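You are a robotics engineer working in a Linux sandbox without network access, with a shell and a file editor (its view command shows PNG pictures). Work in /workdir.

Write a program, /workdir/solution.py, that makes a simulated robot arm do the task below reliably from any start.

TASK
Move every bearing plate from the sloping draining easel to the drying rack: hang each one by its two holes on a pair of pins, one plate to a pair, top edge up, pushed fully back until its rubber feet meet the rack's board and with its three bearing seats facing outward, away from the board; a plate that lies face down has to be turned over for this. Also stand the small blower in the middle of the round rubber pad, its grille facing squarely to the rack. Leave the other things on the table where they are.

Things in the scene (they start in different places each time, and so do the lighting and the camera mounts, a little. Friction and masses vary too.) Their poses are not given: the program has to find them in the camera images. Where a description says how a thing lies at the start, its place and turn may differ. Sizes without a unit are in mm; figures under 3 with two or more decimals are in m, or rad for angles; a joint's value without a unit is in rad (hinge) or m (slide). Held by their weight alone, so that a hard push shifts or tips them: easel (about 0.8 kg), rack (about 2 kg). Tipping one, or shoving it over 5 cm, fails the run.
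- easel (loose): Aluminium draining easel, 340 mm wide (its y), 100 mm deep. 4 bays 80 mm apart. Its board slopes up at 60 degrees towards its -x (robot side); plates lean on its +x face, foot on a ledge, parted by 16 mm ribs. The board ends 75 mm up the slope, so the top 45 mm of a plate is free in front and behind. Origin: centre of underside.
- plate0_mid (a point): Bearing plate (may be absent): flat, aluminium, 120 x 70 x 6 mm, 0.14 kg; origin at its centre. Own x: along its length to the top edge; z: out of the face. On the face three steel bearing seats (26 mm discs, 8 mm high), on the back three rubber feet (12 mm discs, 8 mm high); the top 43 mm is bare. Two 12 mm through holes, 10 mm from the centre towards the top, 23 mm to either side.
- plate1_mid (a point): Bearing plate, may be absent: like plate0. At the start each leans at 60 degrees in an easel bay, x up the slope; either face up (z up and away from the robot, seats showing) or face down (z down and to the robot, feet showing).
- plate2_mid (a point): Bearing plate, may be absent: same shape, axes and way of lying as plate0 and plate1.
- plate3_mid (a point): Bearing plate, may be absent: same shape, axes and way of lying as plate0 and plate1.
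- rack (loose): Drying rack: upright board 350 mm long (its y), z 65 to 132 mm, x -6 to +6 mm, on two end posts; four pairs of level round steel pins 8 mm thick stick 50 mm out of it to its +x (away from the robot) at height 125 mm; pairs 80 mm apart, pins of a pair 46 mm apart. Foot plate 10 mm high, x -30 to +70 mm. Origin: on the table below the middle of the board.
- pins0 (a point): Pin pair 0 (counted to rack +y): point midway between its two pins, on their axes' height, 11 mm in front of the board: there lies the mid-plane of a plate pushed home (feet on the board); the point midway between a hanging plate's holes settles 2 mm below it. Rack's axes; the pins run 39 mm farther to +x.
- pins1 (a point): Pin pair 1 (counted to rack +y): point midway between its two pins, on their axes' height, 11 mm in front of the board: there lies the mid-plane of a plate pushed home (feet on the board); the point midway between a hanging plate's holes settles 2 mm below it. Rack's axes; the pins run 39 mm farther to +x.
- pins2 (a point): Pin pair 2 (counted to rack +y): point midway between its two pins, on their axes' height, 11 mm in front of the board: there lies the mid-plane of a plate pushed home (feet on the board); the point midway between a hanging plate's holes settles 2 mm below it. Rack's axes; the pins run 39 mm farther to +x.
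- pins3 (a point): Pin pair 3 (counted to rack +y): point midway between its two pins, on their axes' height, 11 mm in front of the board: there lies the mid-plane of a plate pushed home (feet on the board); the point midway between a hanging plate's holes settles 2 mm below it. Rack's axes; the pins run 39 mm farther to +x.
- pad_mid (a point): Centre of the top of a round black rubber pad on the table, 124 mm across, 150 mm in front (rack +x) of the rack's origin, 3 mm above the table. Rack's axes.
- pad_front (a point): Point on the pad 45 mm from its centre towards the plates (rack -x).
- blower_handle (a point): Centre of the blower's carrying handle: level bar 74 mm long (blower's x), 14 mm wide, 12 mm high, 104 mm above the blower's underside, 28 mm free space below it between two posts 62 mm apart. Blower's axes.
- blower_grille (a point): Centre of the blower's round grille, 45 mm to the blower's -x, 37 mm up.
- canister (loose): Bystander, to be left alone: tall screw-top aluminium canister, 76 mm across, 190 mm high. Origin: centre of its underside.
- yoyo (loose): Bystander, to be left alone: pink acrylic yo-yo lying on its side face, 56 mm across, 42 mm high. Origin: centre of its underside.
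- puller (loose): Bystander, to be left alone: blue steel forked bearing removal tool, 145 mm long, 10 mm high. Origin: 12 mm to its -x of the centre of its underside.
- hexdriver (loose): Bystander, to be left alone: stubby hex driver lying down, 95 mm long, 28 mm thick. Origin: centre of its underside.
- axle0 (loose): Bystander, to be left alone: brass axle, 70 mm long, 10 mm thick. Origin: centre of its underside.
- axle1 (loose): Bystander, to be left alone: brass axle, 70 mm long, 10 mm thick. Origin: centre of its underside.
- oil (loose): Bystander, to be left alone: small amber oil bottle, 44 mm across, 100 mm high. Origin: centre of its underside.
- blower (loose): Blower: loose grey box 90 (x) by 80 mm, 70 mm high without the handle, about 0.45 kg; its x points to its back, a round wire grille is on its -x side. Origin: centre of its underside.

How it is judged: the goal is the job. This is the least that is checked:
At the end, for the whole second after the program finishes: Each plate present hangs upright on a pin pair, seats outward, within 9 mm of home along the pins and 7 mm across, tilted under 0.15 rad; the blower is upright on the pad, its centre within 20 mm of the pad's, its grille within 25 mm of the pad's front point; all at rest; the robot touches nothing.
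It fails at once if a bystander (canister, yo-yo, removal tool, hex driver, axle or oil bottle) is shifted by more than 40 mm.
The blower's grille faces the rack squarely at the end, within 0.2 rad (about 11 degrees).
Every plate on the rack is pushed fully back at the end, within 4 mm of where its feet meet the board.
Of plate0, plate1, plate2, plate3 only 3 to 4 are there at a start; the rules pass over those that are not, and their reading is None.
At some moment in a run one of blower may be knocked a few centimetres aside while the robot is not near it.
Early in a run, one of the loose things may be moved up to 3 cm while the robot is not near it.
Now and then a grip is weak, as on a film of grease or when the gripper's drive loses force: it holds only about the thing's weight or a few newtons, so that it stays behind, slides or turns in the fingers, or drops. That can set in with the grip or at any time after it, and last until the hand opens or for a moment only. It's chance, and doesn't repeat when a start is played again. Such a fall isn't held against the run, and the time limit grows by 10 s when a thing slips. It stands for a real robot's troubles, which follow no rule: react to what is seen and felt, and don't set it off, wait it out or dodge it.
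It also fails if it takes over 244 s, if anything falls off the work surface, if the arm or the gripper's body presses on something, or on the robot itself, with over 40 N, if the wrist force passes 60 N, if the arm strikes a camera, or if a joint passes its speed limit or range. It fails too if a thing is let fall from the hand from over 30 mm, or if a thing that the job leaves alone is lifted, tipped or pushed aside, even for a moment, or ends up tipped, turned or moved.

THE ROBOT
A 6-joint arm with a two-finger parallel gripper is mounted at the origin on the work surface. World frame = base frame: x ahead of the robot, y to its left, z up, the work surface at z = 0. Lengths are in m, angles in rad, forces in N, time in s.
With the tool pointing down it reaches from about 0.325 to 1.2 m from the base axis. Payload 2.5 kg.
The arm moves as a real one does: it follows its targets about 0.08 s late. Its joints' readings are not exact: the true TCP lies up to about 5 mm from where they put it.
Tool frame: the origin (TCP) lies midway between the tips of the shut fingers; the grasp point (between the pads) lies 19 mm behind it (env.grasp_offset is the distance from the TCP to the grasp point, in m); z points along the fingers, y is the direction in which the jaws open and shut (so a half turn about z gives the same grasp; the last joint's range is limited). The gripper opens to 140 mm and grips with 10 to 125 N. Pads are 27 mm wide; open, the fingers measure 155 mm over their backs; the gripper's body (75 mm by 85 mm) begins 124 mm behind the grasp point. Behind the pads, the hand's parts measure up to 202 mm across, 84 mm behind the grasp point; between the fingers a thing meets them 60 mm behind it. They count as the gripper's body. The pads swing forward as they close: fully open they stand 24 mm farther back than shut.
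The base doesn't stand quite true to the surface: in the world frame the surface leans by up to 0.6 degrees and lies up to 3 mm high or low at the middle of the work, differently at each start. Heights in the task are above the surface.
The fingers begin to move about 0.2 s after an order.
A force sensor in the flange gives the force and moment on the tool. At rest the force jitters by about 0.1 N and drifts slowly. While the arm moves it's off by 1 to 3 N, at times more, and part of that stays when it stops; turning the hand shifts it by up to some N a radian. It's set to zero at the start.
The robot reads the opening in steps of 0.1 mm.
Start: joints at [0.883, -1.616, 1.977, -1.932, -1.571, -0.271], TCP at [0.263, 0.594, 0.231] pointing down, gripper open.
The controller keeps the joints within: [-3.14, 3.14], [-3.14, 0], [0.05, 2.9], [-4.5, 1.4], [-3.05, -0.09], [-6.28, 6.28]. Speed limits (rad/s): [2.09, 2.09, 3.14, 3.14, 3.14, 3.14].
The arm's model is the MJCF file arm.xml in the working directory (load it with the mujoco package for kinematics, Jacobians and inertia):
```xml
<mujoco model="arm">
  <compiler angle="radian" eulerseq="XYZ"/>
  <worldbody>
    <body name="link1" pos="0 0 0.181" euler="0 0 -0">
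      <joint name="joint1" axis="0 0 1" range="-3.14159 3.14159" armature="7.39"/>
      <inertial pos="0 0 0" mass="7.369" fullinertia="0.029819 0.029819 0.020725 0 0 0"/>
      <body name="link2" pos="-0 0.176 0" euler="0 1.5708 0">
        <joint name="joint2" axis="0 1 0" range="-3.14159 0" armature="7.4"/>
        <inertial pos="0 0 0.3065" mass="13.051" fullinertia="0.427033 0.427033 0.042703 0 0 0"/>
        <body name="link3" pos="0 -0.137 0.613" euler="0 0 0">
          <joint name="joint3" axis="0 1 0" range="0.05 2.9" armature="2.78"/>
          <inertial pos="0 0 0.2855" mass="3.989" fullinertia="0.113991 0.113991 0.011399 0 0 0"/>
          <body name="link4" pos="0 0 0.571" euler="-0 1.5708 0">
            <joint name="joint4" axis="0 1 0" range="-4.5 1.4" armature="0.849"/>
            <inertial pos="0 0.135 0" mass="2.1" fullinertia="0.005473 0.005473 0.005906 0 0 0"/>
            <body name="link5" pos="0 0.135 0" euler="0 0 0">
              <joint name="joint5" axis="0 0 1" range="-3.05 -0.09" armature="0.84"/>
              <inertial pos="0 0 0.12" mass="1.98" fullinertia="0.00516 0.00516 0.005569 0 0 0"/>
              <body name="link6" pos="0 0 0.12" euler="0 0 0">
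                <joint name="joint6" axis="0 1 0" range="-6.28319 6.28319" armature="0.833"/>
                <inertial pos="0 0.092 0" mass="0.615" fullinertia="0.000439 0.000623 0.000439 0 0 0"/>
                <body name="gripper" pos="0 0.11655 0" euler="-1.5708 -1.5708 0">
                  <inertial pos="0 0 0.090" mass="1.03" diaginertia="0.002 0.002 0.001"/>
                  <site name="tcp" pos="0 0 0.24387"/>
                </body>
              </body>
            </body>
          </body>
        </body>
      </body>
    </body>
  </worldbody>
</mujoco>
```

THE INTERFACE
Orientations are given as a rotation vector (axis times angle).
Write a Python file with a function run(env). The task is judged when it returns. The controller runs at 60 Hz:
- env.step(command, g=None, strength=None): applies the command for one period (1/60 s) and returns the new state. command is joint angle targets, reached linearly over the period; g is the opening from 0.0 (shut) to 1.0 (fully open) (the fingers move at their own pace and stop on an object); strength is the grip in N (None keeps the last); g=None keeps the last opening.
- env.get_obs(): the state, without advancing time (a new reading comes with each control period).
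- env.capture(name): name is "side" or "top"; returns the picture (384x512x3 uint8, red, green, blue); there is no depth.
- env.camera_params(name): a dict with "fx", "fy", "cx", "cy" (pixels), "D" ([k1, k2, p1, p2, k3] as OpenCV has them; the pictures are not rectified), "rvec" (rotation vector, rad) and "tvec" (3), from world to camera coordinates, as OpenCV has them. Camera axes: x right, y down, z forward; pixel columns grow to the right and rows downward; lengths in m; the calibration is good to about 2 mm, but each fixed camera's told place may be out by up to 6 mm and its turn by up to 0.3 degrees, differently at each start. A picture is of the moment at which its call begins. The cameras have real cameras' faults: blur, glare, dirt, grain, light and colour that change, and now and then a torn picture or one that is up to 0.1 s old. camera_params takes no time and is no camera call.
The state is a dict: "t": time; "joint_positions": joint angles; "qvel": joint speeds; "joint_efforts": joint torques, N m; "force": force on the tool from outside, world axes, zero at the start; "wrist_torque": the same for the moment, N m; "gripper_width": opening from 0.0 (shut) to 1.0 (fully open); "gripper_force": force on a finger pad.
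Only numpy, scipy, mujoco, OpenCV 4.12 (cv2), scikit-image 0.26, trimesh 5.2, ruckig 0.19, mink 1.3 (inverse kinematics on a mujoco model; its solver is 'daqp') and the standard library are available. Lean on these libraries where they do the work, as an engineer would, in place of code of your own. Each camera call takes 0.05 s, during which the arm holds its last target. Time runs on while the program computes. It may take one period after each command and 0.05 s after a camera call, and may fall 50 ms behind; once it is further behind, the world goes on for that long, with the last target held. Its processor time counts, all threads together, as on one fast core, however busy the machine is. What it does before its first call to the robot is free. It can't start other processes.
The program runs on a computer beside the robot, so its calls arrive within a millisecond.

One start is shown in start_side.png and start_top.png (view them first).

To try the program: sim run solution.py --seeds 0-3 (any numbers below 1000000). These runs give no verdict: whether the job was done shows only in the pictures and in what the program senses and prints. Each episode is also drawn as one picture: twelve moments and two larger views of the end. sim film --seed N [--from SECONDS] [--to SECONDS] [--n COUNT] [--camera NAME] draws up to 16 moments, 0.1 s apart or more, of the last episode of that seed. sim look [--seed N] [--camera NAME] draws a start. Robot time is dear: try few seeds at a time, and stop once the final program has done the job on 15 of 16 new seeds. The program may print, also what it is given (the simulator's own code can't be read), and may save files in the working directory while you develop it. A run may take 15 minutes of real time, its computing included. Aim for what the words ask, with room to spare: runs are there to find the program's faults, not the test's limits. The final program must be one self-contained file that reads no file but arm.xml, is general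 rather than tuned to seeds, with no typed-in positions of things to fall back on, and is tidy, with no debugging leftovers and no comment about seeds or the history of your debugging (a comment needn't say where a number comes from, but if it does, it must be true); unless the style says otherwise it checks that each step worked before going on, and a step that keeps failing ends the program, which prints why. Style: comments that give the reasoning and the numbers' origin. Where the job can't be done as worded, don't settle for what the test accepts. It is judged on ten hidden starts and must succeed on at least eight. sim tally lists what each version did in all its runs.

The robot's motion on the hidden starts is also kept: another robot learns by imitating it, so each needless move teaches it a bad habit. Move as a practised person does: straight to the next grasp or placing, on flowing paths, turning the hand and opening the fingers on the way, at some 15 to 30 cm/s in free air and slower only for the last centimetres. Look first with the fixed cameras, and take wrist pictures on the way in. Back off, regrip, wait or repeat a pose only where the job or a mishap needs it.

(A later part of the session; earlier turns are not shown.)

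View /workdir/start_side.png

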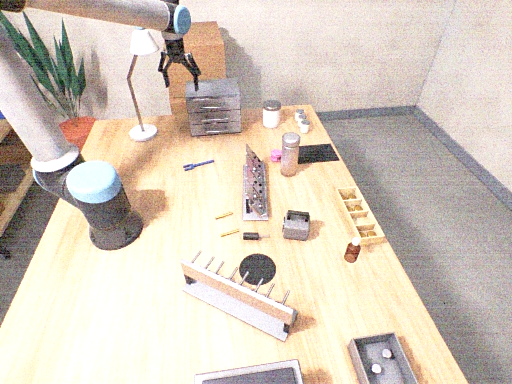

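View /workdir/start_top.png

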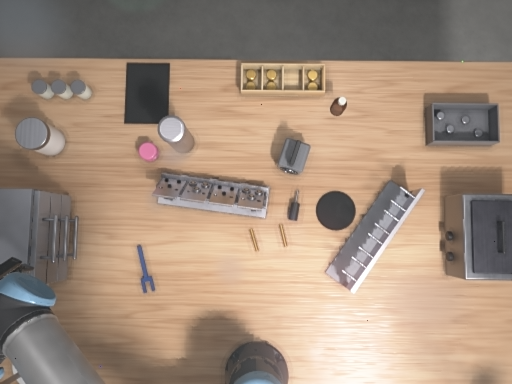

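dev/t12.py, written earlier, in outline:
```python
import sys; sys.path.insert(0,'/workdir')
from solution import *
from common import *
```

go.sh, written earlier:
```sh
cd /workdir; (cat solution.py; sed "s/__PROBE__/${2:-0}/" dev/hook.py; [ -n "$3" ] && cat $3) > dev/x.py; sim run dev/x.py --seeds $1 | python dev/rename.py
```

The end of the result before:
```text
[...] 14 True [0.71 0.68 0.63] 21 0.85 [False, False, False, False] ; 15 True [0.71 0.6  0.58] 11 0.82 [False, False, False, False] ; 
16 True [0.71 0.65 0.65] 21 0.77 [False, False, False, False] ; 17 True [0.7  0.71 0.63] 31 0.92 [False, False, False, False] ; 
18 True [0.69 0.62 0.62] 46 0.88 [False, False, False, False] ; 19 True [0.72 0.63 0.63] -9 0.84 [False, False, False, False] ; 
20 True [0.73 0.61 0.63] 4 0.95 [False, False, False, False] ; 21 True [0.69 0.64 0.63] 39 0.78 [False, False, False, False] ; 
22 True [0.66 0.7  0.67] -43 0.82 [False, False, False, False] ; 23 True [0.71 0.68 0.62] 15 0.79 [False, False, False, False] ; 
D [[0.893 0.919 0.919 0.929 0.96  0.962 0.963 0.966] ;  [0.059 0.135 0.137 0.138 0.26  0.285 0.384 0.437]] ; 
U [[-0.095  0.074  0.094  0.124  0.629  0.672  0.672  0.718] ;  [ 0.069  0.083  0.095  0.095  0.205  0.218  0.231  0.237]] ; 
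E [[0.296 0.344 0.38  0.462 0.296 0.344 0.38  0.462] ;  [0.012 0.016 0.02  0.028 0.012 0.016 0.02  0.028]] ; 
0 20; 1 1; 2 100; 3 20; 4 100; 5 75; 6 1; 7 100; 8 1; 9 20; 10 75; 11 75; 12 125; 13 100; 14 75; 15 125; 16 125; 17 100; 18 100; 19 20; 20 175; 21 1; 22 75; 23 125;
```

```bash
cd /workdir; time bash dev/go.sh 6,19,4,12,20,10 0 dev/drop.py | grep -v "sight_plate.*True\|push_on.*True\|feel_h" | cut -c1-170
```

```text
seed 6: ran (50.6 s, 0.57 s of it while the program computed)
  peaks (forces smoothed over 0.04 s; joint_speed as a share of its limit): {'wrist_N': 6.25, 'joint_speed': 0.62}
  printed:
    0.0 survey []  aim [0. 0. 0. 0. 1.] w140.0
    3.7 pick_plate [120, np.False_] True aim [0. 0. 0. 0. 1.] w3.4
    16.3 pick_plate [40, np.False_] True aim [ 2.2 -8.3 -1.   0.5  1.8] w3.4
    INJECT 1
    16.9 SLIP in carry_plate [0.424 0.234 0.198]
    the plate slipped from the fingers
       follow ['easel'] [0.3 3. ] -0.005 True
    19.9 pick_plate [40, np.False_] True aim [ 2.2 -8.3 -1.   0.5  1.8] w3.4
    30.0 pick_plate [-40, np.True_] True aim [ 2.5 -9.5 -0.5  0.5  1.9] w3.4
       follow ['blower'] [ 3.  51.4] 0.044 True
    blower: 8 mm from the pad's centre, turned -0.00 rad, fit 0.80
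    45.1 move_blower []  aim [ 3.2 -0.6 -0.2  0.5  2.2] w36.0
    END t 45.1
    VERDICT blower [ 0.4 -3.5] 0.011
    FILE 1799217536254262595
seed 19: ran (22.93 s, 0.45 s of it while the program computed)
  peaks (forces smoothed over 0.04 s; joint_speed as a share of its limit): {'wrist_N': 14.47, 'joint_speed': 0.65}
  printed:
    0.0 survey []  aim [0. 0. 0. 0. 1.] w140.0
    3.4 pick_plate [120, np.True_] True aim [0. 0. 0. 0. 1.] w3.4
    16.6 pick_plate [40, np.False_] True aim [5.4 2.5 2.7 0.1 1.5] w3.4
    INJECT 20
    17.6 SLIP in carry_plate [0.375 0.311 0.274]
    the plate slipped from the fingers
       follow ['easel'] [1.3 2.1] -0.012 True
    the hand met something in its way
    stopped: the hand's way is blocked
    END t 21.6
    the hand met something in its way
    Traceback (most recent call last):
      File "/workdir/dev/x.py", line 1178, in run
        try: _run(Env(env))
             ~~~~^^^^^^^^^^
      File "/workdir/dev/x.py", line 1191, in _run
        V=J.stand_clear(); v=V['top']; R=refine(rack_shape([]),v,J.rack.seen['top'])
      File "/workdir/dev/x.py", line 768, in stand_clear
        self.go(*self.above(0.28), (start, FAST, 0), gap=GAP)
        ~~~~~~~^^^^^^^^^^^^^^^^^^^^^^^^^^^^^^^^^^^^^^^^^^^^^^
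      File "/workdir/dev/x.py", line 763, in go
        raise Failure("the hand's way is blocked")
    program.Failure: the hand's way is blocked
    
    FILE 1799217454278140904
seed 4: ran (80.15 s, 0.92 s of it while the program computed)
  peaks (forces smoothed over 0.04 s; joint_speed as a share of its limit): {'wrist_N': 12.13, 'joint_speed': 0.63}
  printed:
    0.0 survey []  aim [0. 0. 0. 0. 1.] w140.0
    3.5 pick_plate [120, np.False_] True aim [0. 0. 0. 0. 1.] w3.3
    something seems to have moved; looking again
       follow ['rack'] [-9.1 16.1] -0.0 True
    17.7 pick_plate [40, np.False_] True aim [-2.9 -0.2 -5.4  0.6  1.8] w3.3
    INJECT 100
    20.0 SLIP in carry_plate [ 0.465 -0.002  0.288]
    the plate slipped from the fingers
       follow ['easel'] [0.7 1.2] -0.004 True
    26.1 pick_plate [-40, np.True_] True aim [-2.9 -0.2 -5.4  0.6  1.8] w3.3
    37.6 find_fallen []  aim [-2.1  2.9 -4.6  0.7  2.1] w36.0
    55.6 return_fallen []  aim [-2.1  2.9 -4.6  0.7  2.1] w96.0
    58.6 pick_plate [-40, False] True aim [-2.1  2.9 -4.6  0.7  2.1] w3.3
    blower: 4 mm from the pad's centre, turned -0.01 rad, fit 0.69
    74.3 move_blower []  aim [-2.3 -1.3 -5.1  0.7  2.3] w36.0
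    END t 74.3
    VERDICT blower [0.9 0.4] 0.033
    FILE 1799217605833012181
seed 12: ran (85.73 s, 0.78 s of it while the program computed)
  peaks (forces smoothed over 0.04 s; joint_speed as a share of its limit): {'wrist_N': 10.58, 'joint_speed': 0.58}
  printed:
    0.0 survey []  aim [0. 0. 0. 0. 1.] w140.0
    3.4 pick_plate [120, np.True_] True aim [0. 0. 0. 0. 1.] w3.2
    17.2 pick_plate [40, np.True_] True aim [ 3.5  4.6 -4.8  0.2  1.6] w3.2
    INJECT 125
    20.0 SLIP in carry_plate [ 0.512 -0.131  0.282]
    the plate slipped from the fingers
       follow ['easel'] [0.9 0. ] -0.006 True
    26.9 pick_plate [-120, np.False_] True aim [ 3.5  4.6 -4.8  0.2  1.6] w3.3
    38.0 find_fallen []  aim [ 2.7  0.1 -4.3  0.2  1.4] w36.0
    56.5 return_fallen []  aim [ 2.7  0.1 -4.3  0.2  1.4] w96.0
    59.5 pick_plate [-40, True] True aim [ 2.7  0.1 -4.3  0.2  1.4] w3.2
    63.2 sight_plate [] False aim [ 2.7  0.1 -4.3  0.2  1.4] w3.2
    64.4 sight_plate [] False aim [ 2.7  0.1 -4.3  0.2  1.4] w3.2
    no feet face the rack; turning the plate over
       follow ['blower'] [21.7 34.2] -0.017 True
    blower: 2 mm from the pad's centre, turned 0.00 rad, fit 0.66
    79.9 move_blower []  aim [ 3.3  6.4 -5.2  0.1  1.5] w36.0
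    END t 79.9
    VERDICT blower [2.5 1.3] -0.061
    FILE 1799217608430868944
seed 20: ran (106.6 s, 1.02 s of it while the program computed)
  peaks (forces smoothed over 0.04 s; joint_speed as a share of its limit): {'wrist_N': 13.15, 'joint_speed': 0.85}
  printed:
    0.0 survey []  aim [0. 0. 0. 0. 1.] w140.0
    3.7 pick_plate [120, np.False_] True aim [0. 0. 0. 0. 1.] w3.3
    something seems to have moved; looking again
       follow ['rack'] [-18.8  -9.3] -0.0 True
    17.2 pick_plate [40, np.True_] True aim [0. 0. 0. 0. 1.] w3.3
    INJECT 175
    20.8 SLIP in carry_plate [ 0.421 -0.352  0.249]
    the plate slipped from the fingers
       follow ['easel'] [1.2 0.1] -0.006 True
    28.6 pick_plate [-40, np.False_] True aim [0. 0. 0. 0. 1.] w3.4
    41.2 pick_plate [-120, np.True_] True aim [-5.9 -2.5 -4.   0.3  1.7] w3.3
    52.6 find_fallen []  aim [ -3.9 -15.8  -4.2   0.3   2.2] w36.0
    71.5 return_fallen []  aim [ -3.9 -15.8  -4.2   0.3   2.2] w96.0
    74.4 pick_plate [-40, True] True aim [ -3.9 -15.8  -4.2   0.3   2.2] w3.2
    78.1 sight_plate [] False aim [ -3.9 -15.8  -4.2   0.3   2.2] w3.2
    79.2 sight_plate [] False aim [ -3.9 -15.8  -4.2   0.3   2.2] w3.2
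    no feet face the rack; turning the plate over
    85.1 push_on [-120] False aim [-3.7 -8.8 -5.   0.3  1.5] w3.2
    the holes miss the pins
    blower: 9 mm from the pad's centre, turned -0.01 rad, fit 0.70
    100.6 move_blower []  aim [-3.7 -8.5 -5.9  0.3  1.3] w36.0
    END t 100.6
    VERDICT blower [-7.4 -1.2] 0.012
    FILE 1799217752966971690
seed 10: ran (51.72 s, 0.47 s of it while the program computed)
  peaks (forces smoothed over 0.04 s; joint_speed as a share of its limit): {'wrist_N': 8.1, 'joint_speed': 0.65}
  printed:
    0.0 survey []  aim [0. 0. 0. 0. 1.] w140.0
    3.3 pick_plate [120, np.False_] True aim [0. 0. 0. 0. 1.] w3.5
    18.0 pick_plate [40, np.True_] True aim [ 2.3 -4.8  1.8  0.2  1.2] w3.5
    INJECT 75
    19.9 SLIP in carry_plate [0.401 0.125 0.292]
    the plate slipped from the fingers
       follow ['easel'] [ 1.  -0.6] -0.005 True
    25.5 pick_plate [-40, np.True_] True aim [ 2.3 -4.8  1.8  0.2  1.2] w3.5
    36.7 pick_plate [-120, np.False_] True aim [3.7 4.6 1.1 0.1 1.6] w3.0
    40.3 sight_plate [] False aim [3.7 4.6 1.1 0.1 1.6] w2.8
    41.5 sight_plate [] False aim [3.7 4.6 1.1 0.1 1.6] w2.8
    no feet face the rack; turning the plate over
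    44.5 sight_plate [] False aim [3.7 4.6 1.1 0.1 1.6] w2.8
    45.6 sight_plate [] False aim [3.7 4.6 1.1 0.1 1.6] w2.8
    stopped: the held plate's feet are not to be seen
    END t 45.6
    VERDICT blower [19.6 14.4] -0.325
    FILE 1799217689055421877
seed 4 drawn, picture: /workdir/pics/film_55_4.png
seed 6 drawn, picture: /workdir/pics/film_55_6.png
seed 10 drawn, picture: /workdir/pics/film_55_10.png
seed 12 drawn, picture: /workdir/pics/film_55_12.png
seed 19 drawn, picture: /workdir/pics/film_55_19.png
seed 20 drawn, picture: /workdir/pics/film_55_20.png
6 run

real	6m10.588s
user	0m0.106s
sys	0m0.050s
```

```bash
cd /workdir/dev; cat > t21.py <<'E'
from t12 import *
import os;os.chdir('/workdir')
rows=[]
for s in map(int,sys.argv[1:]):
    L=pickle.load(open(f'data/r_{s}.pkl','rb'));t=[x[1]['t'] for x in L['steps']]
    P=[p for p in L['pics'] if p[0] in('','find_fallen','verdict')]
    top=[p for p in P if p[1]=='top'];side=[p for p in P if p[1]=='side']
    r=[zoom(top[0][2],80,120,400,300,2),zoom(side[0][2],160,110,340,290,2),zoom(top[-1][2],80,120,400,300,2)]
    rows.append(np.hstack([(x*(120/x.mean())).clip(0,255).astype(np.uint8) for x in r]))
cv2.imwrite('/tmp/a.png',np.vstack(rows))
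E
python t21.py 19 10 4 12 20; cd ..; sim film --seed 10 --from 19 --to 45 --n 16 --camera side
```

View /tmp/a.png

View /workdir/pics/film_55_10.png

```text
picture: /workdir/pics/part_0_10.png
```

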